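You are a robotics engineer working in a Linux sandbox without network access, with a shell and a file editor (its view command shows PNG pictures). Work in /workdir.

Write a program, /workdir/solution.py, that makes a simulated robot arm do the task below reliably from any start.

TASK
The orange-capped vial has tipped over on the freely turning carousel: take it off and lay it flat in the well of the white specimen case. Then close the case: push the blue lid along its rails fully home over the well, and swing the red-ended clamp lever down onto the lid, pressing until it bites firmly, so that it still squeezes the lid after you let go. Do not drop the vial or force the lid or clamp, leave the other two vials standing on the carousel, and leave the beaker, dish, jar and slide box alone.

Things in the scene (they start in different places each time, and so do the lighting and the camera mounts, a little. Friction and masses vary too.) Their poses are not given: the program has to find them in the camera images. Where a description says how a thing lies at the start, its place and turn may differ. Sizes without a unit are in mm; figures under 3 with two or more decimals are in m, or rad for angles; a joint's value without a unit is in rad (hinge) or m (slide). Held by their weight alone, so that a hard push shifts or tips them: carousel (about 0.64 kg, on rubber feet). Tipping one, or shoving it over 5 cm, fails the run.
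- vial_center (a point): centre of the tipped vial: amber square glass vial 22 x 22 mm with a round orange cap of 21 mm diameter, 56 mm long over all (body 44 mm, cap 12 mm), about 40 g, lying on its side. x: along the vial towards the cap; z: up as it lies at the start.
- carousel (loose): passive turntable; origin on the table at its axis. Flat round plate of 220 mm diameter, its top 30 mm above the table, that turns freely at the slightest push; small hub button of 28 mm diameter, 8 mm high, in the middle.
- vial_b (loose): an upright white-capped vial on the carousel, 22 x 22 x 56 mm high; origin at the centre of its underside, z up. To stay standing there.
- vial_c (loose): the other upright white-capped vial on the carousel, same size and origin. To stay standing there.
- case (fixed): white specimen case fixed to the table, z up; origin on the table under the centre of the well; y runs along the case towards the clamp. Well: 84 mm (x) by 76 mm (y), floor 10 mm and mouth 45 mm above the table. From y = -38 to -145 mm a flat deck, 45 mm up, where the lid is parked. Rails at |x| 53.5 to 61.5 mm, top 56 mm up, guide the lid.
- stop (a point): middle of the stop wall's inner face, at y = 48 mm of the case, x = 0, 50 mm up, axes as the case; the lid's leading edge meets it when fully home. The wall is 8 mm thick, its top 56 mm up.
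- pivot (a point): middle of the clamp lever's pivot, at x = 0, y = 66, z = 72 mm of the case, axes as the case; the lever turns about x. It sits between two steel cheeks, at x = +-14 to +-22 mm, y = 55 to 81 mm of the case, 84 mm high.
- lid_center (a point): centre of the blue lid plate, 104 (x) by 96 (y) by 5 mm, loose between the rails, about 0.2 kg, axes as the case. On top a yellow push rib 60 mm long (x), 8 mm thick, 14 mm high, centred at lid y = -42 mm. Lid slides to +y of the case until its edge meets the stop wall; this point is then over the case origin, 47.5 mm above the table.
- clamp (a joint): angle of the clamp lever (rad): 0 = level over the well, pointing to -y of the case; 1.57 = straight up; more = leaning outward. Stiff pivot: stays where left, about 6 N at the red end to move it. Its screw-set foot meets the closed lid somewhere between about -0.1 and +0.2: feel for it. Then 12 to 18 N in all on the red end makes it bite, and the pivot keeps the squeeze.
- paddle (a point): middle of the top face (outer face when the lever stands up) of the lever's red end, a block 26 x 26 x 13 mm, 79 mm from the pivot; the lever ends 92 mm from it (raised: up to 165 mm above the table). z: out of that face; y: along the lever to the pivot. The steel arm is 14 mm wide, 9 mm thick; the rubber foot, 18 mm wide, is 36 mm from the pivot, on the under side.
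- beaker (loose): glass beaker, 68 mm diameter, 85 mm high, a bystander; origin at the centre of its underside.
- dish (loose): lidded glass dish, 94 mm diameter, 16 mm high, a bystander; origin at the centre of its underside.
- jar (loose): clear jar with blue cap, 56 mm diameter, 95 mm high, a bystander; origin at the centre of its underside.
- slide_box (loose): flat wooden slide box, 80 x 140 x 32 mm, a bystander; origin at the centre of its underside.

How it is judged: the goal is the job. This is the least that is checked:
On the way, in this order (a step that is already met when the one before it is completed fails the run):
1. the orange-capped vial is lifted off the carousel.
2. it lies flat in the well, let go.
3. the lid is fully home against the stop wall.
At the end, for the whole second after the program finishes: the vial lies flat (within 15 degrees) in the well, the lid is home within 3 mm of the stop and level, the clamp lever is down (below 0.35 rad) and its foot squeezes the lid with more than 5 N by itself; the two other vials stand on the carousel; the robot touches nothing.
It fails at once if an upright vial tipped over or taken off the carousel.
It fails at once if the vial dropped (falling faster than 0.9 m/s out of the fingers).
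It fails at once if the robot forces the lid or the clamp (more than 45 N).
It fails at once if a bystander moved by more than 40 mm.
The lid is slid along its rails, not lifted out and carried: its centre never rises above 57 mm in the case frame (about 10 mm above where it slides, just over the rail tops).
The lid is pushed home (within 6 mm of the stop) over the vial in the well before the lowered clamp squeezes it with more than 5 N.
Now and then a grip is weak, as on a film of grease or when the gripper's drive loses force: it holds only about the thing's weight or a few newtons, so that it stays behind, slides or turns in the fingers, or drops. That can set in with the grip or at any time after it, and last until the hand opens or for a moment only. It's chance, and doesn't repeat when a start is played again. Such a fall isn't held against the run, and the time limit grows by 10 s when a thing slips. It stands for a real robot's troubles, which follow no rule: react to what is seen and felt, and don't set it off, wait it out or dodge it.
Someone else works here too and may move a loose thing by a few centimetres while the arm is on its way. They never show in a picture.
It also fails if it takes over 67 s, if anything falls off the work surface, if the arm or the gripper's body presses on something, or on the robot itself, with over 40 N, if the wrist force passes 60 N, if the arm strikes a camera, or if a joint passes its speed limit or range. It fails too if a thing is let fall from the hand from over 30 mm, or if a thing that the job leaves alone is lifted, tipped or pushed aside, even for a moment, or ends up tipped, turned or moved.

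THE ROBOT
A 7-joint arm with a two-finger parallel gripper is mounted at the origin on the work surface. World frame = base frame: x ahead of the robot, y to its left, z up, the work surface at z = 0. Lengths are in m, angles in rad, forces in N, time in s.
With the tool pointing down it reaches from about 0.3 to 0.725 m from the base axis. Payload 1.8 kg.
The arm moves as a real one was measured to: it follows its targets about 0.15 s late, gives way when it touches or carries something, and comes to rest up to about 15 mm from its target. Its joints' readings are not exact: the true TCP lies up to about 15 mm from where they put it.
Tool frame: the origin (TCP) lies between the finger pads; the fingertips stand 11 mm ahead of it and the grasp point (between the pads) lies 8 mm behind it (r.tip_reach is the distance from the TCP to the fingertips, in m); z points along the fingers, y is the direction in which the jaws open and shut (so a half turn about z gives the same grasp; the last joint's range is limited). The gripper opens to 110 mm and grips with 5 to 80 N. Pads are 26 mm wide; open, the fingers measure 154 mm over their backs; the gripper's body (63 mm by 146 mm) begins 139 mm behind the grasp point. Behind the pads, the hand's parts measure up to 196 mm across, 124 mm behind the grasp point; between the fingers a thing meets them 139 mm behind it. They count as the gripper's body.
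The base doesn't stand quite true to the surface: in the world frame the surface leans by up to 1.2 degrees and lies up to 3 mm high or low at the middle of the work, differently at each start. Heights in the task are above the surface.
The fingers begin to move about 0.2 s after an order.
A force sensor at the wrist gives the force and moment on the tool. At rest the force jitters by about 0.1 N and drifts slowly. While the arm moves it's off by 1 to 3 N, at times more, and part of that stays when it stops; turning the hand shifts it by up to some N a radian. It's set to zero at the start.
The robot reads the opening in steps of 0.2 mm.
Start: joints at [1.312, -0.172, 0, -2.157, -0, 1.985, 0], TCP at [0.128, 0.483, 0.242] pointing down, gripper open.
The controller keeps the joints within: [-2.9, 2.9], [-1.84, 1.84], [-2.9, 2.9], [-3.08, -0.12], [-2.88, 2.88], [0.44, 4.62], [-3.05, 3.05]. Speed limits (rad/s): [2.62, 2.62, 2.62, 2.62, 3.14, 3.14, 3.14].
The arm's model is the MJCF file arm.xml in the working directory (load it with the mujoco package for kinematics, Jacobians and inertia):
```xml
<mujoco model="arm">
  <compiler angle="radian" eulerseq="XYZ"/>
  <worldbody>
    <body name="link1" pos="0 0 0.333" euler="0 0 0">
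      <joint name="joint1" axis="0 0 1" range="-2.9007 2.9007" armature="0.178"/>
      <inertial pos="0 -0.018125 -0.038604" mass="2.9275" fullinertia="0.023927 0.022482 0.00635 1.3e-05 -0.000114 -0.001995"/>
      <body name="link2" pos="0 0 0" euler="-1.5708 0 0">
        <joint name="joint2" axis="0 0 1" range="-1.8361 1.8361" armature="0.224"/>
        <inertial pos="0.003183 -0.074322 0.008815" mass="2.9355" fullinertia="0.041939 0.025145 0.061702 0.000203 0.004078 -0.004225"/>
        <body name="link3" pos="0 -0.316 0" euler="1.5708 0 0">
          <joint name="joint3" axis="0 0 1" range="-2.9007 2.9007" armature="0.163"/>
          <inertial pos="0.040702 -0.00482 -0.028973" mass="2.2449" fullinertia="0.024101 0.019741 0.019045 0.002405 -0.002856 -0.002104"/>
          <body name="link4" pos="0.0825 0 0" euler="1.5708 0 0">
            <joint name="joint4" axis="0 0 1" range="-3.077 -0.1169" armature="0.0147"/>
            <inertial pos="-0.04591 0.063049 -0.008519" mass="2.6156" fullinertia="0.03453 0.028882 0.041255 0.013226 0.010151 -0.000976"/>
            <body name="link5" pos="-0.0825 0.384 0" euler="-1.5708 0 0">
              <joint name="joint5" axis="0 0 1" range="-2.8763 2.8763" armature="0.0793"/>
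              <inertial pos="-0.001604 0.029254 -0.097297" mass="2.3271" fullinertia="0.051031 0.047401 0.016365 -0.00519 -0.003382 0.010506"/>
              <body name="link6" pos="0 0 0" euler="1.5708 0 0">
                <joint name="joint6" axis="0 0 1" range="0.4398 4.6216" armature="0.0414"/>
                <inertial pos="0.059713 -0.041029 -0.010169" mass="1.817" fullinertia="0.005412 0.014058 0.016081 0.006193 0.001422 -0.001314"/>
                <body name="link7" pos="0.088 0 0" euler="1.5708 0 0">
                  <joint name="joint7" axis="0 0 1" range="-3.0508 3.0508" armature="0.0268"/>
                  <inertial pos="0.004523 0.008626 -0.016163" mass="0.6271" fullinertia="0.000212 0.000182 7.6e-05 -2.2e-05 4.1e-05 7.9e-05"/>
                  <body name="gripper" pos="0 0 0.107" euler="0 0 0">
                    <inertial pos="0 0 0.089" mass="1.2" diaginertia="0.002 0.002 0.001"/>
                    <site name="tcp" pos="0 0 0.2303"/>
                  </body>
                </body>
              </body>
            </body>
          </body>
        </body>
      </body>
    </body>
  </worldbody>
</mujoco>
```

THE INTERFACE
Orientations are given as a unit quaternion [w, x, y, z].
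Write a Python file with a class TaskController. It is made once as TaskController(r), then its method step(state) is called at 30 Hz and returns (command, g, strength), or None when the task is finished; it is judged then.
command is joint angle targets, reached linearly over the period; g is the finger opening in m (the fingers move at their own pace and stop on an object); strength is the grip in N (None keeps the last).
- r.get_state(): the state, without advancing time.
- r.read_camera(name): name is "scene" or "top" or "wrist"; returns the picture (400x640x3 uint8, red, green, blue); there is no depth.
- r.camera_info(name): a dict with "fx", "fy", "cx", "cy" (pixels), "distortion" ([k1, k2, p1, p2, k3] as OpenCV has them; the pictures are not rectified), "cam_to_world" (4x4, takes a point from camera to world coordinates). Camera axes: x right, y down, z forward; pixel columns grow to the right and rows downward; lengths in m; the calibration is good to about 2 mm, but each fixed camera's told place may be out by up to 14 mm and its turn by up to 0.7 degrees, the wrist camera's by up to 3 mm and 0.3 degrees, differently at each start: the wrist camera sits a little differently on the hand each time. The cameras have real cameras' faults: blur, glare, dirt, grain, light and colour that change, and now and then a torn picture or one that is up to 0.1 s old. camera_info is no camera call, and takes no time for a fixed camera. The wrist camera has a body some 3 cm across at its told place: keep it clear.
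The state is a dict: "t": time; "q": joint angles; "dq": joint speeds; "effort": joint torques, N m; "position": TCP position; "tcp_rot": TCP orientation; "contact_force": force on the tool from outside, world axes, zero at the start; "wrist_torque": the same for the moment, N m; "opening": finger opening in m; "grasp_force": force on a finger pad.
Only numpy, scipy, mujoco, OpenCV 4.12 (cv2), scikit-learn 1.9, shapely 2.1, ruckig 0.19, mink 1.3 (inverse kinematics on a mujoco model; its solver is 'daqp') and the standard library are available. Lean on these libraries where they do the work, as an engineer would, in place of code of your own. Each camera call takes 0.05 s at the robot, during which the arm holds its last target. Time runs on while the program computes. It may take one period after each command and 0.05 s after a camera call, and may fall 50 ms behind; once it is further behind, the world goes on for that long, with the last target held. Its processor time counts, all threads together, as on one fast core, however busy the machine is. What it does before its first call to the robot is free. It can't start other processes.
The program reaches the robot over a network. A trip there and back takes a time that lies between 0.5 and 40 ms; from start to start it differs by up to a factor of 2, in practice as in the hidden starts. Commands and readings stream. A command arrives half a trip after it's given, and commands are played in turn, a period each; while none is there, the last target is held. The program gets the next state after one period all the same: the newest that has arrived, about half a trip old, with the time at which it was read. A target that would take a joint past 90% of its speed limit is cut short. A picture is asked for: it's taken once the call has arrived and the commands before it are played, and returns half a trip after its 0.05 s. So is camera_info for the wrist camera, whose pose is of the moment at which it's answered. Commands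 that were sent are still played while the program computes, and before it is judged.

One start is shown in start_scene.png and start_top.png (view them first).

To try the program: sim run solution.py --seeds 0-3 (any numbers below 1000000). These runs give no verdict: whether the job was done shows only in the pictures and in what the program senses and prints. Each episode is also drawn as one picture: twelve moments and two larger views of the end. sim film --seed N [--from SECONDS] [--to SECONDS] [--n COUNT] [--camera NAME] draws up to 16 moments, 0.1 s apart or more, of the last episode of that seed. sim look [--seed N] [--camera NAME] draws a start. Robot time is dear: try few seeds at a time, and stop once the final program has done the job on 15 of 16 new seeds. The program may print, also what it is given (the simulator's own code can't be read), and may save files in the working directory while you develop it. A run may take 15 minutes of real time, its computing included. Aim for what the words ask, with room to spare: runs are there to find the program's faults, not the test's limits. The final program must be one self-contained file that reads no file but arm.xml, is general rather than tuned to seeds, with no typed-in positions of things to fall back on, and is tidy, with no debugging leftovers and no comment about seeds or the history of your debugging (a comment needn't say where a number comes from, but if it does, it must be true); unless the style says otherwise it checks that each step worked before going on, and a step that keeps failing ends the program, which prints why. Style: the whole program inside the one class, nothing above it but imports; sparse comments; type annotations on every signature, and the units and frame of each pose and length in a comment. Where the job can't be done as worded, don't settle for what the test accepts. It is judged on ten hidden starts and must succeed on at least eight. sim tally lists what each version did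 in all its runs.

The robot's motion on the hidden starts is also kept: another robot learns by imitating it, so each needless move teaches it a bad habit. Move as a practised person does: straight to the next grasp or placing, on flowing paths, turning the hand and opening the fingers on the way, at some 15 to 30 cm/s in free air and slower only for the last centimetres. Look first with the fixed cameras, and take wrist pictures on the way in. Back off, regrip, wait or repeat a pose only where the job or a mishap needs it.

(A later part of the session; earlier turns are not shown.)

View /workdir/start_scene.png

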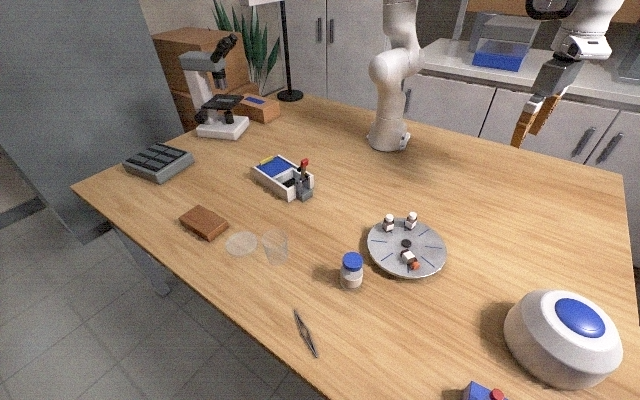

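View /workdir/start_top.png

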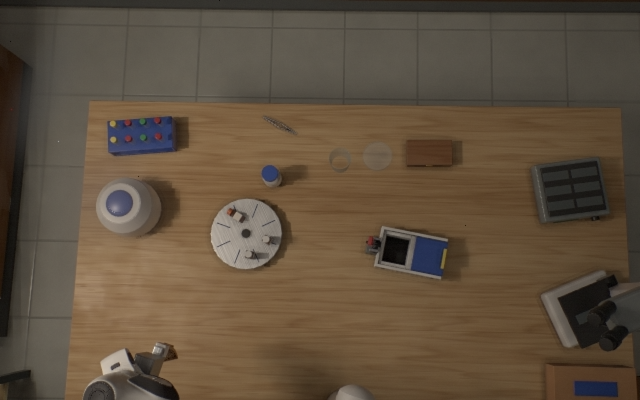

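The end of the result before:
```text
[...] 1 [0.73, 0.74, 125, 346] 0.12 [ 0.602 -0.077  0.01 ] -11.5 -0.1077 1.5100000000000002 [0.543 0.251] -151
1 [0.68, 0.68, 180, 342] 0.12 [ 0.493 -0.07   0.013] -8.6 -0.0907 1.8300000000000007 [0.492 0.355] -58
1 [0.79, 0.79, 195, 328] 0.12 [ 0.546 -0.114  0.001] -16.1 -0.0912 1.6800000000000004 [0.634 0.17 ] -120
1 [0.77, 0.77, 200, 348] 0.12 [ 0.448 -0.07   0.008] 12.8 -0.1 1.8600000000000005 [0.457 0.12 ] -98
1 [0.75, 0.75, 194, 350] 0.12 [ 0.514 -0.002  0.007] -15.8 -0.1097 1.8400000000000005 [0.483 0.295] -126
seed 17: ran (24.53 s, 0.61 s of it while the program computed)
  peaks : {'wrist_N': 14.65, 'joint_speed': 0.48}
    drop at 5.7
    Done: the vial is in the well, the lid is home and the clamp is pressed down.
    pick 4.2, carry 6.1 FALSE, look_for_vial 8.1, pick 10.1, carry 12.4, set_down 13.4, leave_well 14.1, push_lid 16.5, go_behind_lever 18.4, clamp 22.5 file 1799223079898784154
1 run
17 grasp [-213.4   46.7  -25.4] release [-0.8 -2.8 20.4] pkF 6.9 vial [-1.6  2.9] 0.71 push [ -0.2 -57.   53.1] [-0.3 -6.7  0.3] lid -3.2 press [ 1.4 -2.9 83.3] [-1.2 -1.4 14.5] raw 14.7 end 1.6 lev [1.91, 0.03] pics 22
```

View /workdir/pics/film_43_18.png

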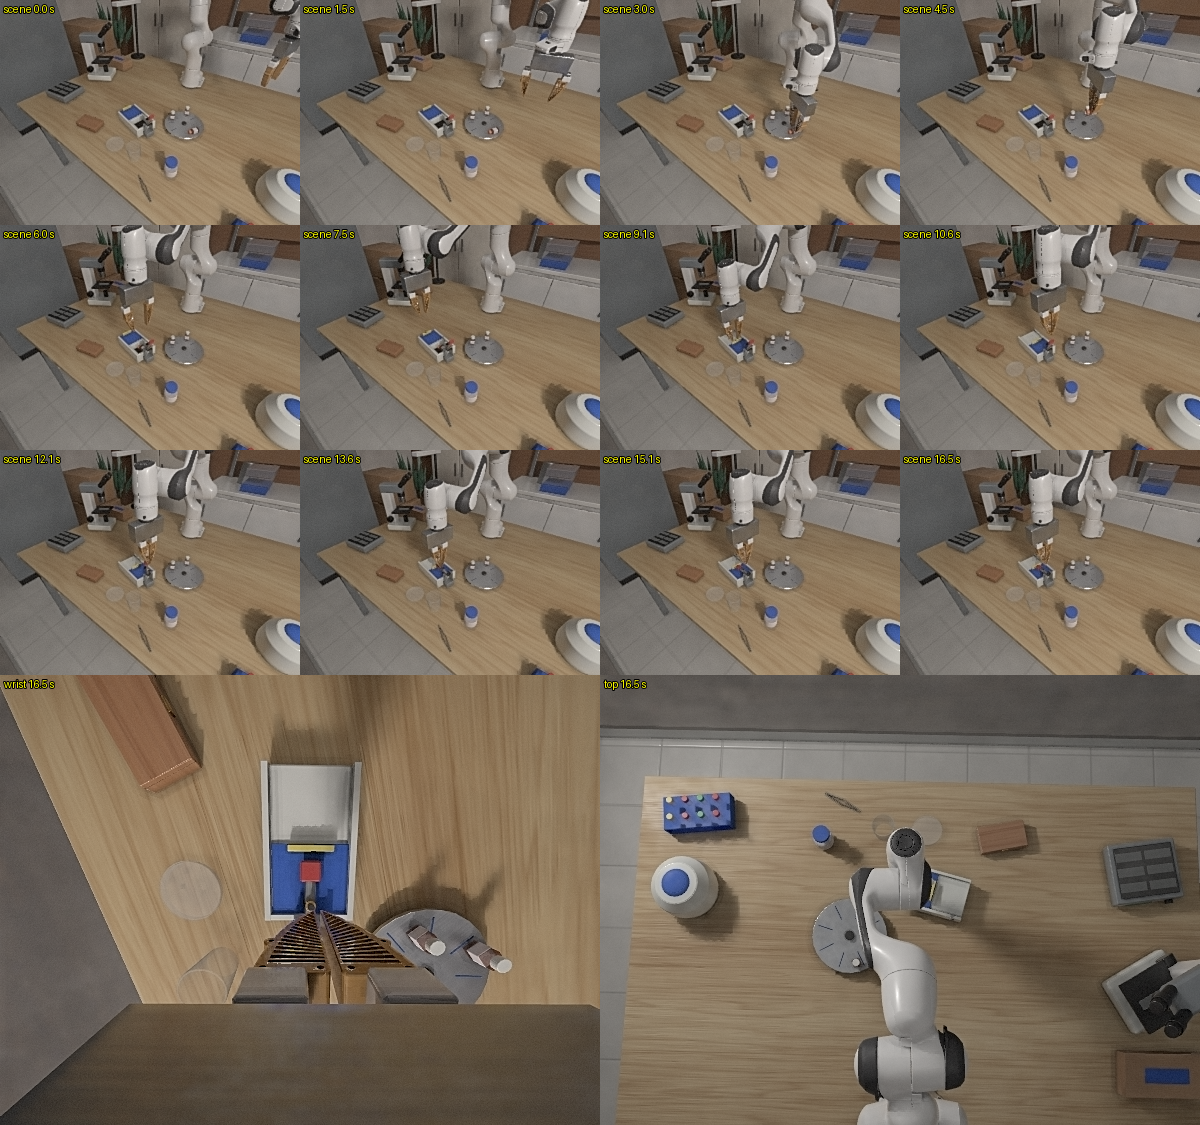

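```bash
cd /workdir && sim run solution.py --seeds 100-103
```

```text
seed 100: ran (18.81 s, 0.23 s of it while the program computed)
  peaks (forces smoothed over 0.04 s; joint_speed as a share of its limit): {'wrist_N': 15.03, 'joint_speed': 0.34}
  printed:
    Done: the vial is in the well, the lid is home and the clamp is pressed down.
seed 101: ran (19.3 s, 0.23 s of it while the program computed)
  peaks (forces smoothed over 0.04 s; joint_speed as a share of its limit): {'wrist_N': 15.36, 'joint_speed': 0.6}
  printed:
    Done: the vial is in the well, the lid is home and the clamp is pressed down.
seed 102: ran (18.67 s, 0.23 s of it while the program computed)
  peaks (forces smoothed over 0.04 s; joint_speed as a share of its limit): {'wrist_N': 15.13, 'joint_speed': 0.33}
  printed:
    Done: the vial is in the well, the lid is home and the clamp is pressed down.
seed 103: ran (18.35 s, 0.23 s of it while the program computed)
  peaks (forces smoothed over 0.04 s; joint_speed as a share of its limit): {'wrist_N': 16.47, 'joint_speed': 0.57}
  printed:
    Done: the vial is in the well, the lid is home and the clamp is pressed down.
seed 100 drawn, picture: /workdir/pics/film_48_100.png
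seed 101 drawn, picture: /workdir/pics/film_48_101.png
seed 102 drawn, picture: /workdir/pics/film_48_102.png
seed 103 drawn, picture: /workdir/pics/film_48_103.png
4 run
```

```bash
cd /workdir && cat > dev/ends.py <<'E'
import sys,glob,cv2,numpy as np
ims=[cv2.imread(sorted(glob.glob(f'pics/film_*_{s}.png'))[-1]) for s in sys.argv[1:]]
rows=[np.hstack([i[675:1125,:600],i[675:1125,600:],cv2.resize(i[450:675,900:],None,fx=2,fy=2)]) for i in ims]
cv2.imwrite('pics/m.png',np.vstack(rows))
E
python dev/ends.py 100 101 102 103
```

View /workdir/pics/m.png

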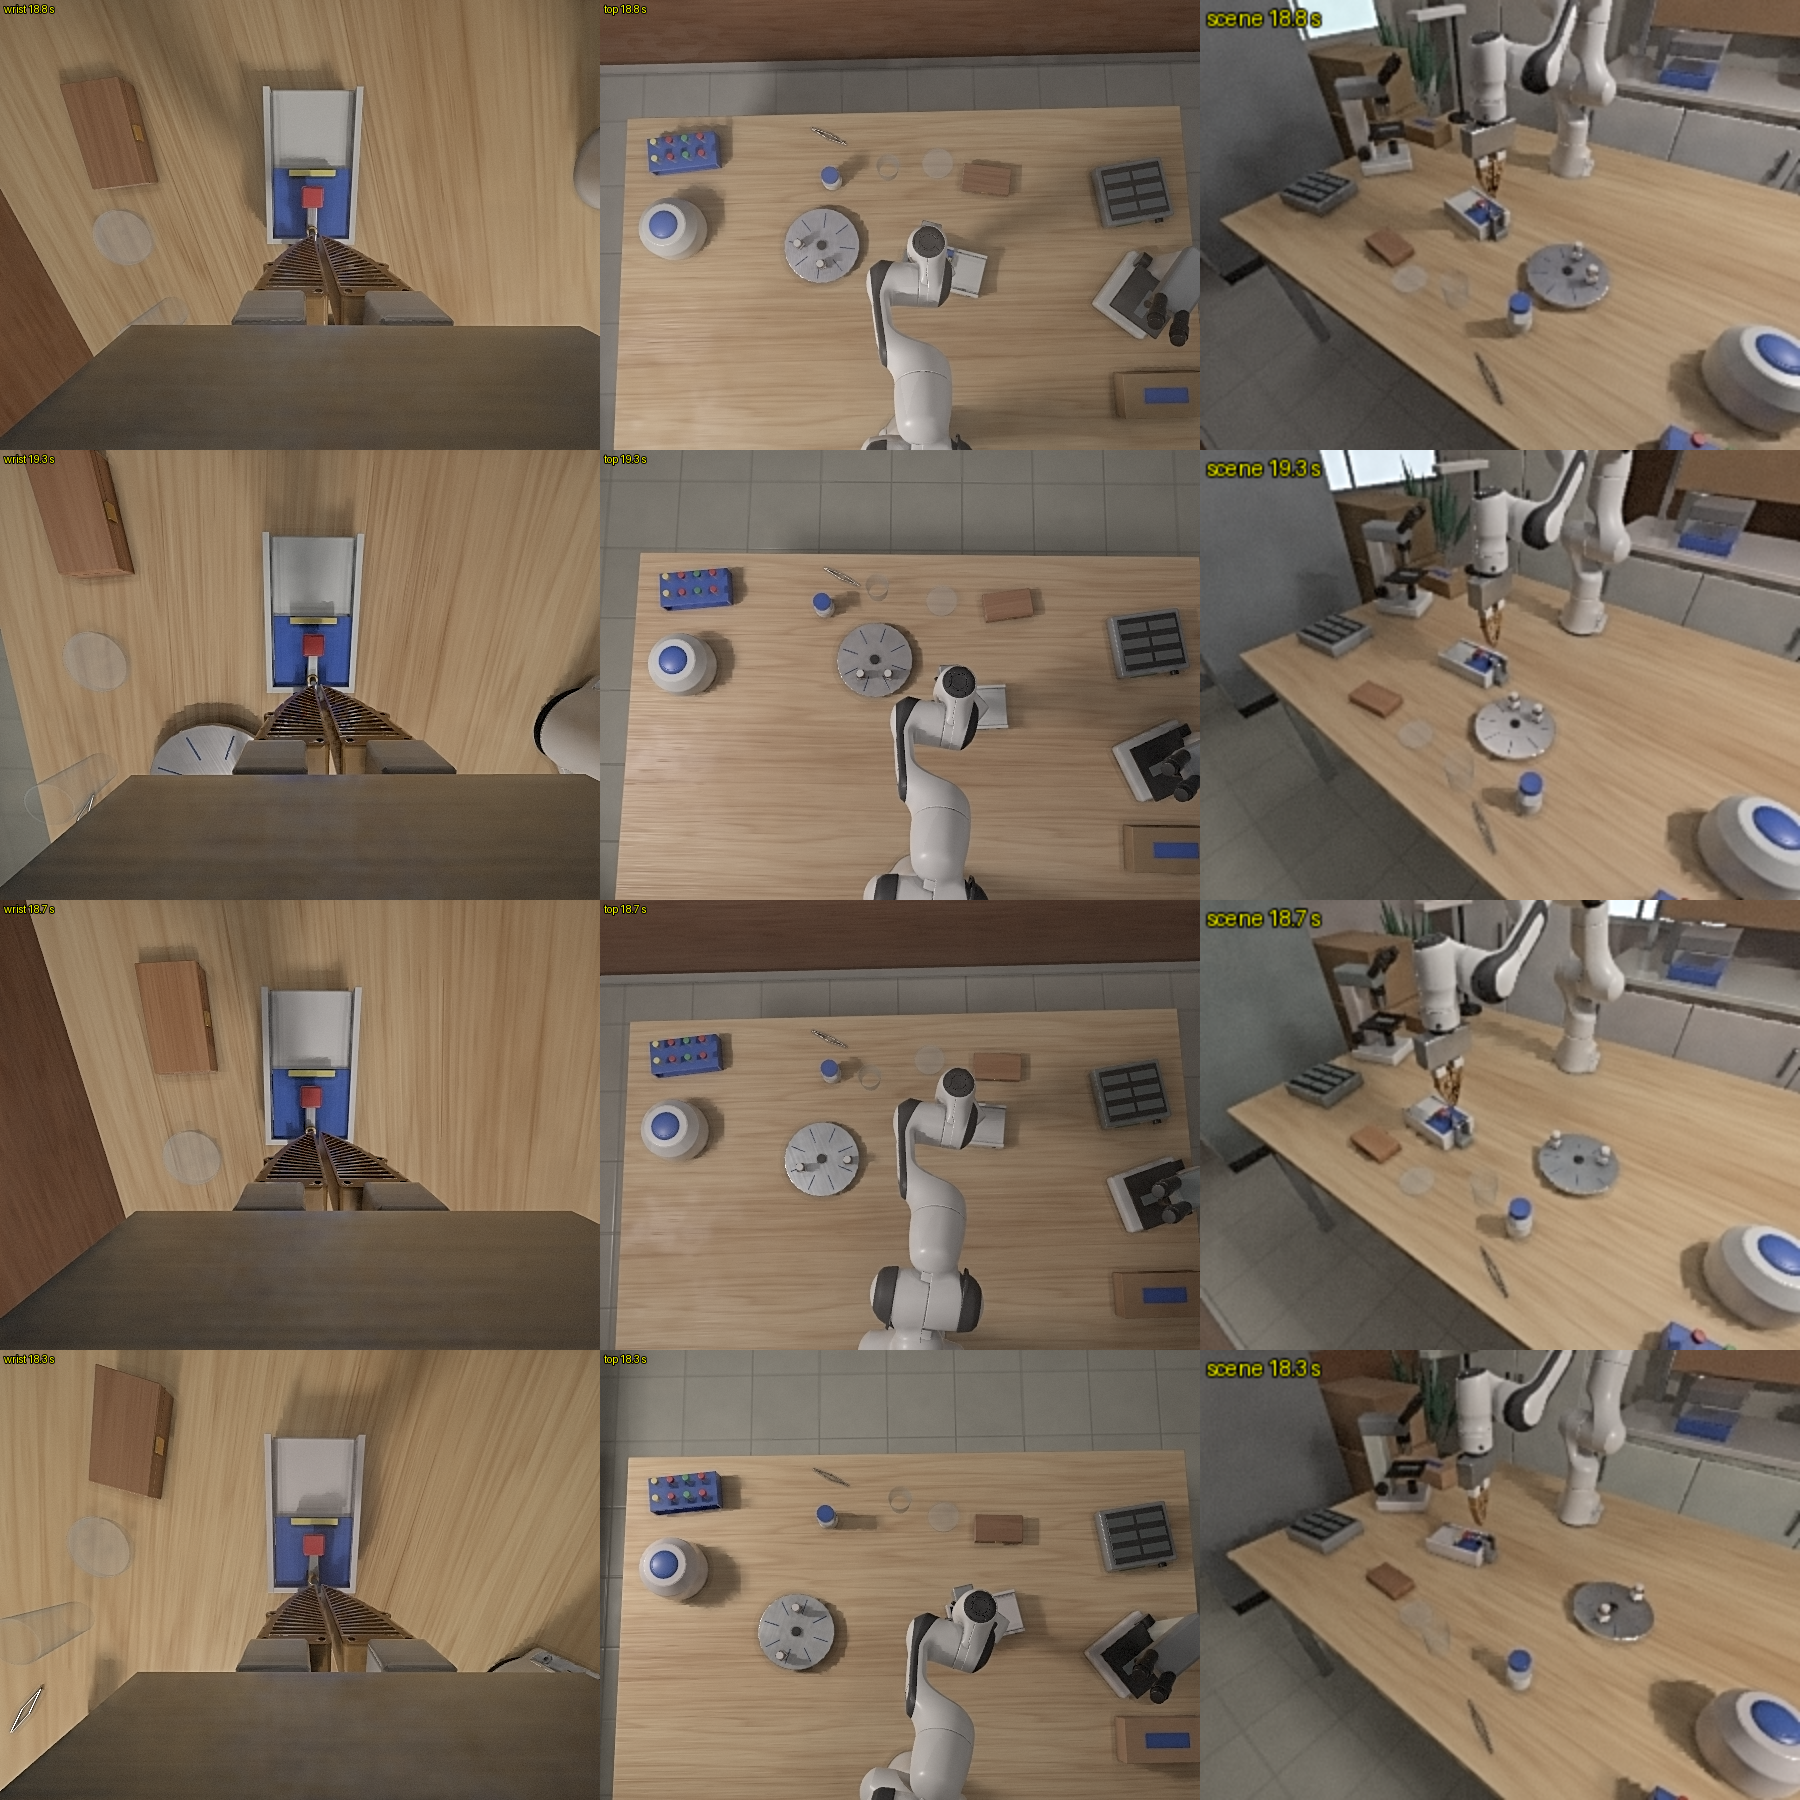

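```bash
cd /workdir && sim run solution.py --seeds 104-107 | grep -v -E "printed|drawn" | sed "s/(forces smoothed.*limit)//"; python dev/ends.py 104 105 106 107
```

View /workdir/pics/m.png

```text
seed 104: ran (18.92 s, 0.22 s of it while the program computed)
  peaks : {'wrist_N': 15.4, 'joint_speed': 0.44}
    Done: the vial is in the well, the lid is home and the clamp is pressed down.
seed 105: ran (20.22 s, 0.42 s of it while the program computed)
  peaks : {'wrist_N': 15.23, 'joint_speed': 0.28}
    Done: the vial is in the well, the lid is home and the clamp is pressed down.
seed 106: ran (17.73 s, 0.22 s of it while the program computed)
  peaks : {'wrist_N': 14.76, 'joint_speed': 0.31}
    Done: the vial is in the well, the lid is home and the clamp is pressed down.
seed 107: ran (18.83 s, 0.23 s of it while the program computed)
  peaks : {'wrist_N': 15.83, 'joint_speed': 0.61}
    Done: the vial is in the well, the lid is home and the clamp is pressed down.
4 run
```

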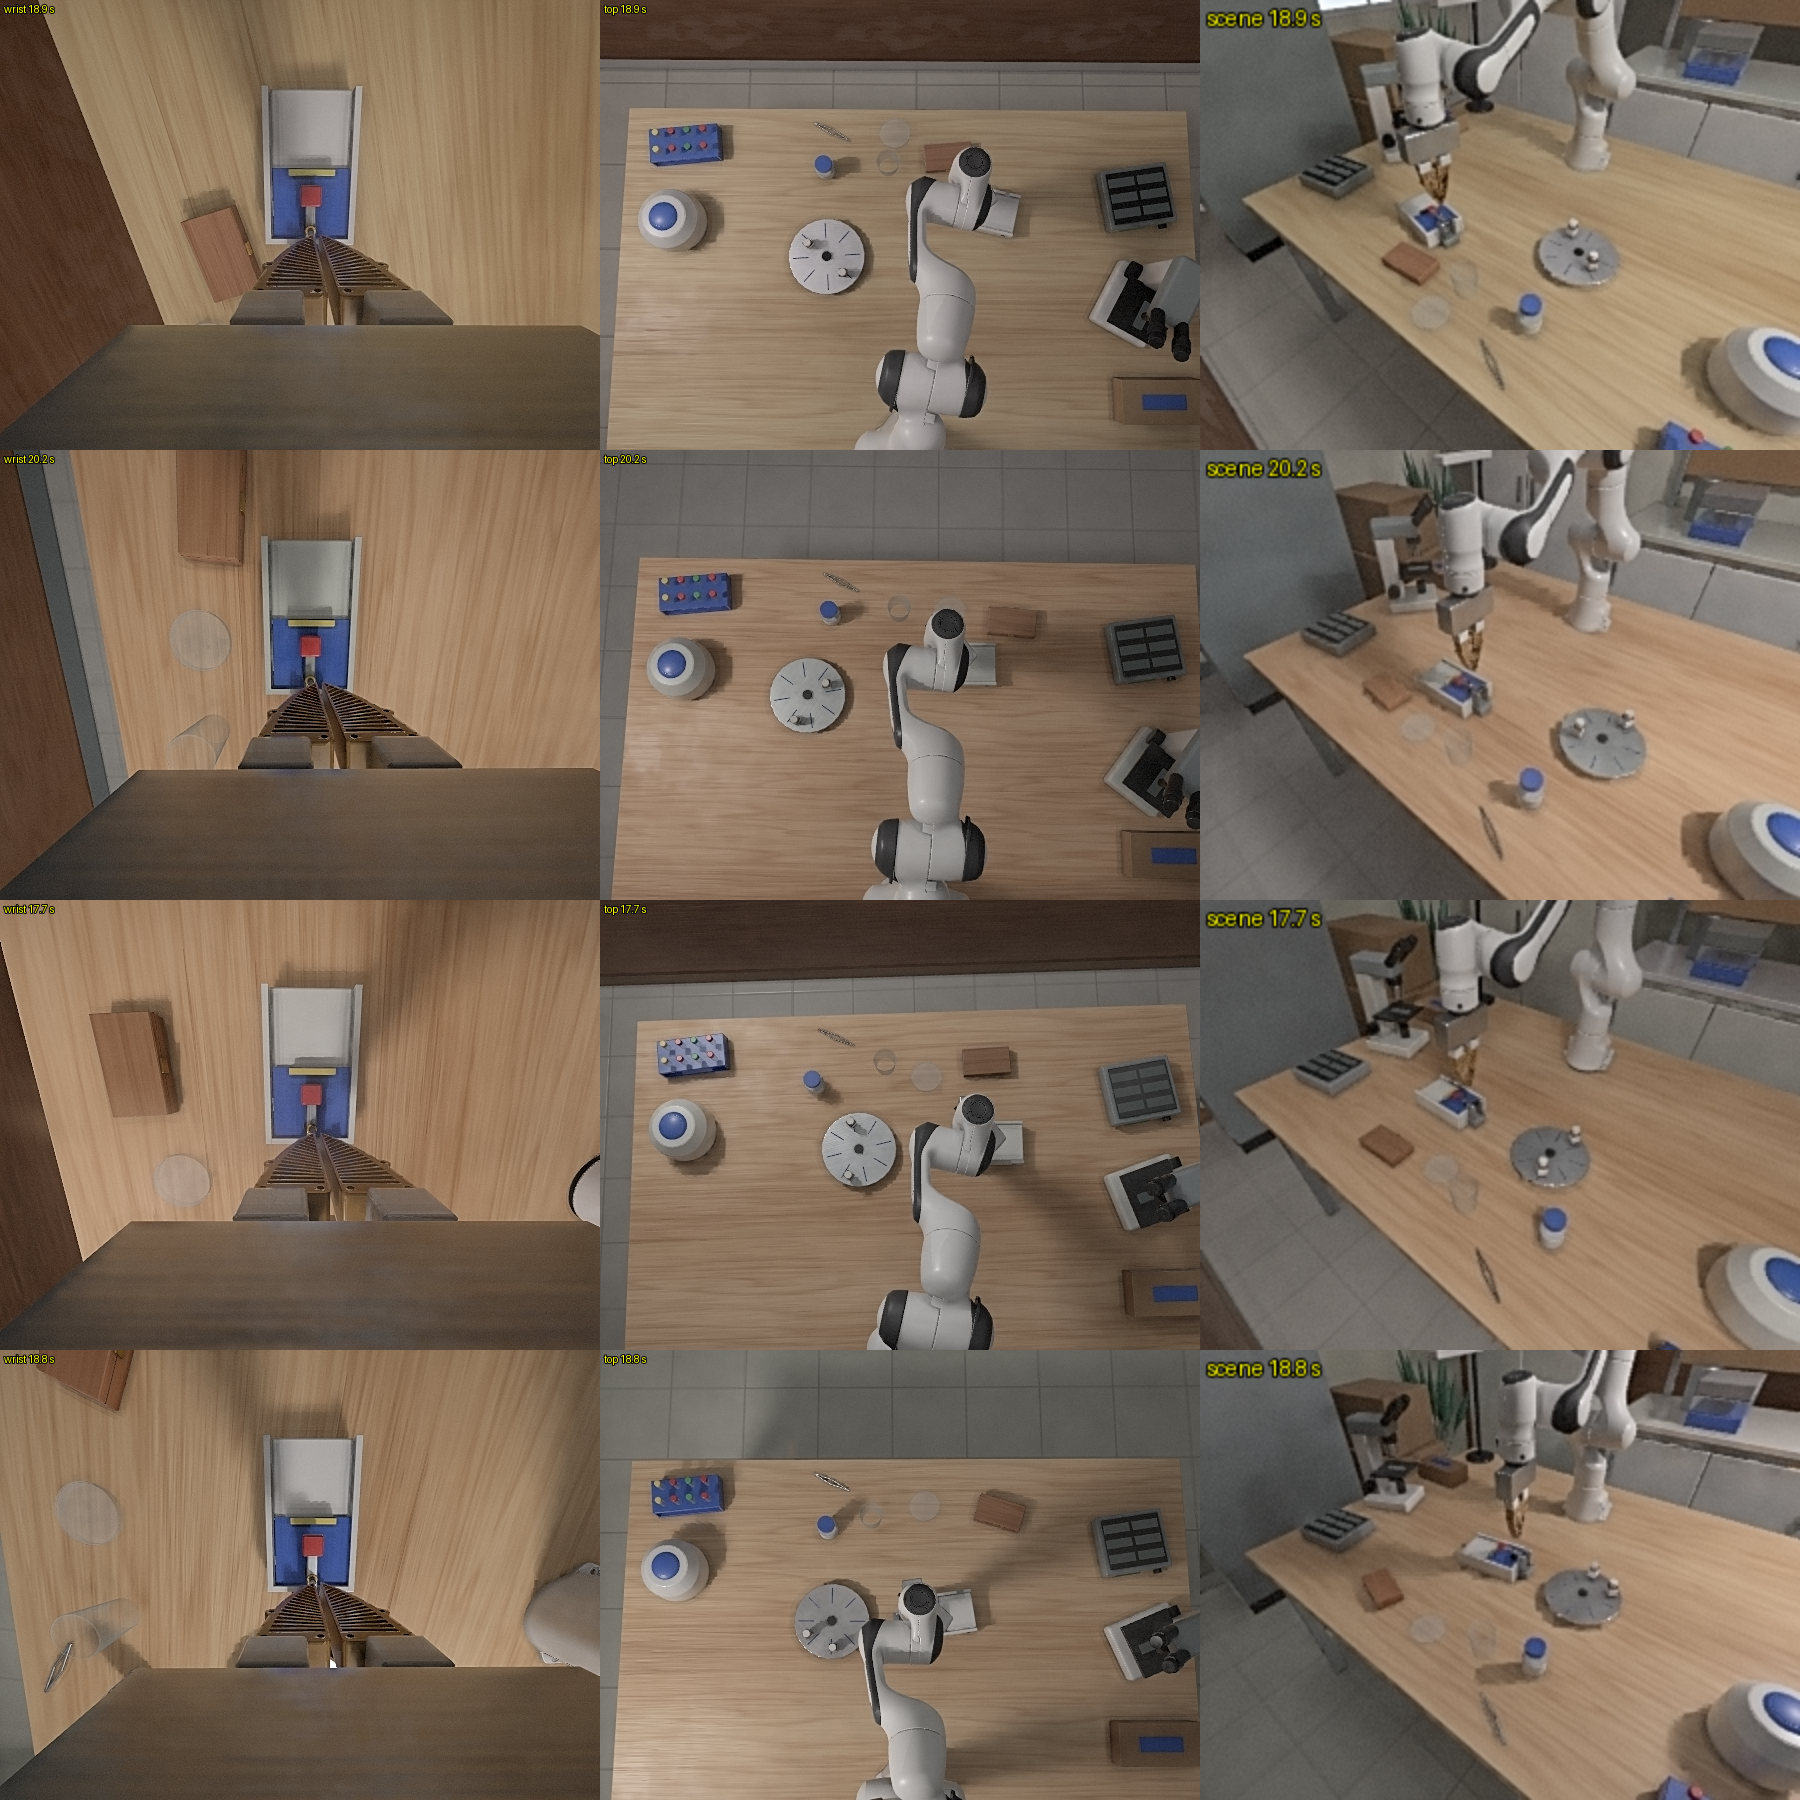

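```bash
cd /workdir && sim run solution.py --seeds 108-111 | grep -v -E "printed|drawn" | sed "s/(forces smoothed.*limit)//"; python dev/ends.py 108 109 110 111; sim film --seed 105 --from 0 --to 7.5 --n 16 --camera wrist
```

View /workdir/pics/m.png

```text
seed 108: ran (18.37 s, 0.23 s of it while the program computed)
  peaks : {'wrist_N': 14.28, 'joint_speed': 0.28}
    Done: the vial is in the well, the lid is home and the clamp is pressed down.
seed 109: ran (18.2 s, 0.23 s of it while the program computed)
  peaks : {'wrist_N': 17.53, 'joint_speed': 0.4}
    Done: the vial is in the well, the lid is home and the clamp is pressed down.
seed 110: ran (21.17 s, 0.23 s of it while the program computed)
  peaks : {'wrist_N': 15.15, 'joint_speed': 0.36}
    Done: the vial is in the well, the lid is home and the clamp is pressed down.
seed 111: ran (19.48 s, 0.24 s of it while the program computed)
  peaks : {'wrist_N': 15.61, 'joint_speed': 0.36}
    Done: the vial is in the well, the lid is home and the clamp is pressed down.
4 run
picture: /workdir/pics/part_1_105.png
```

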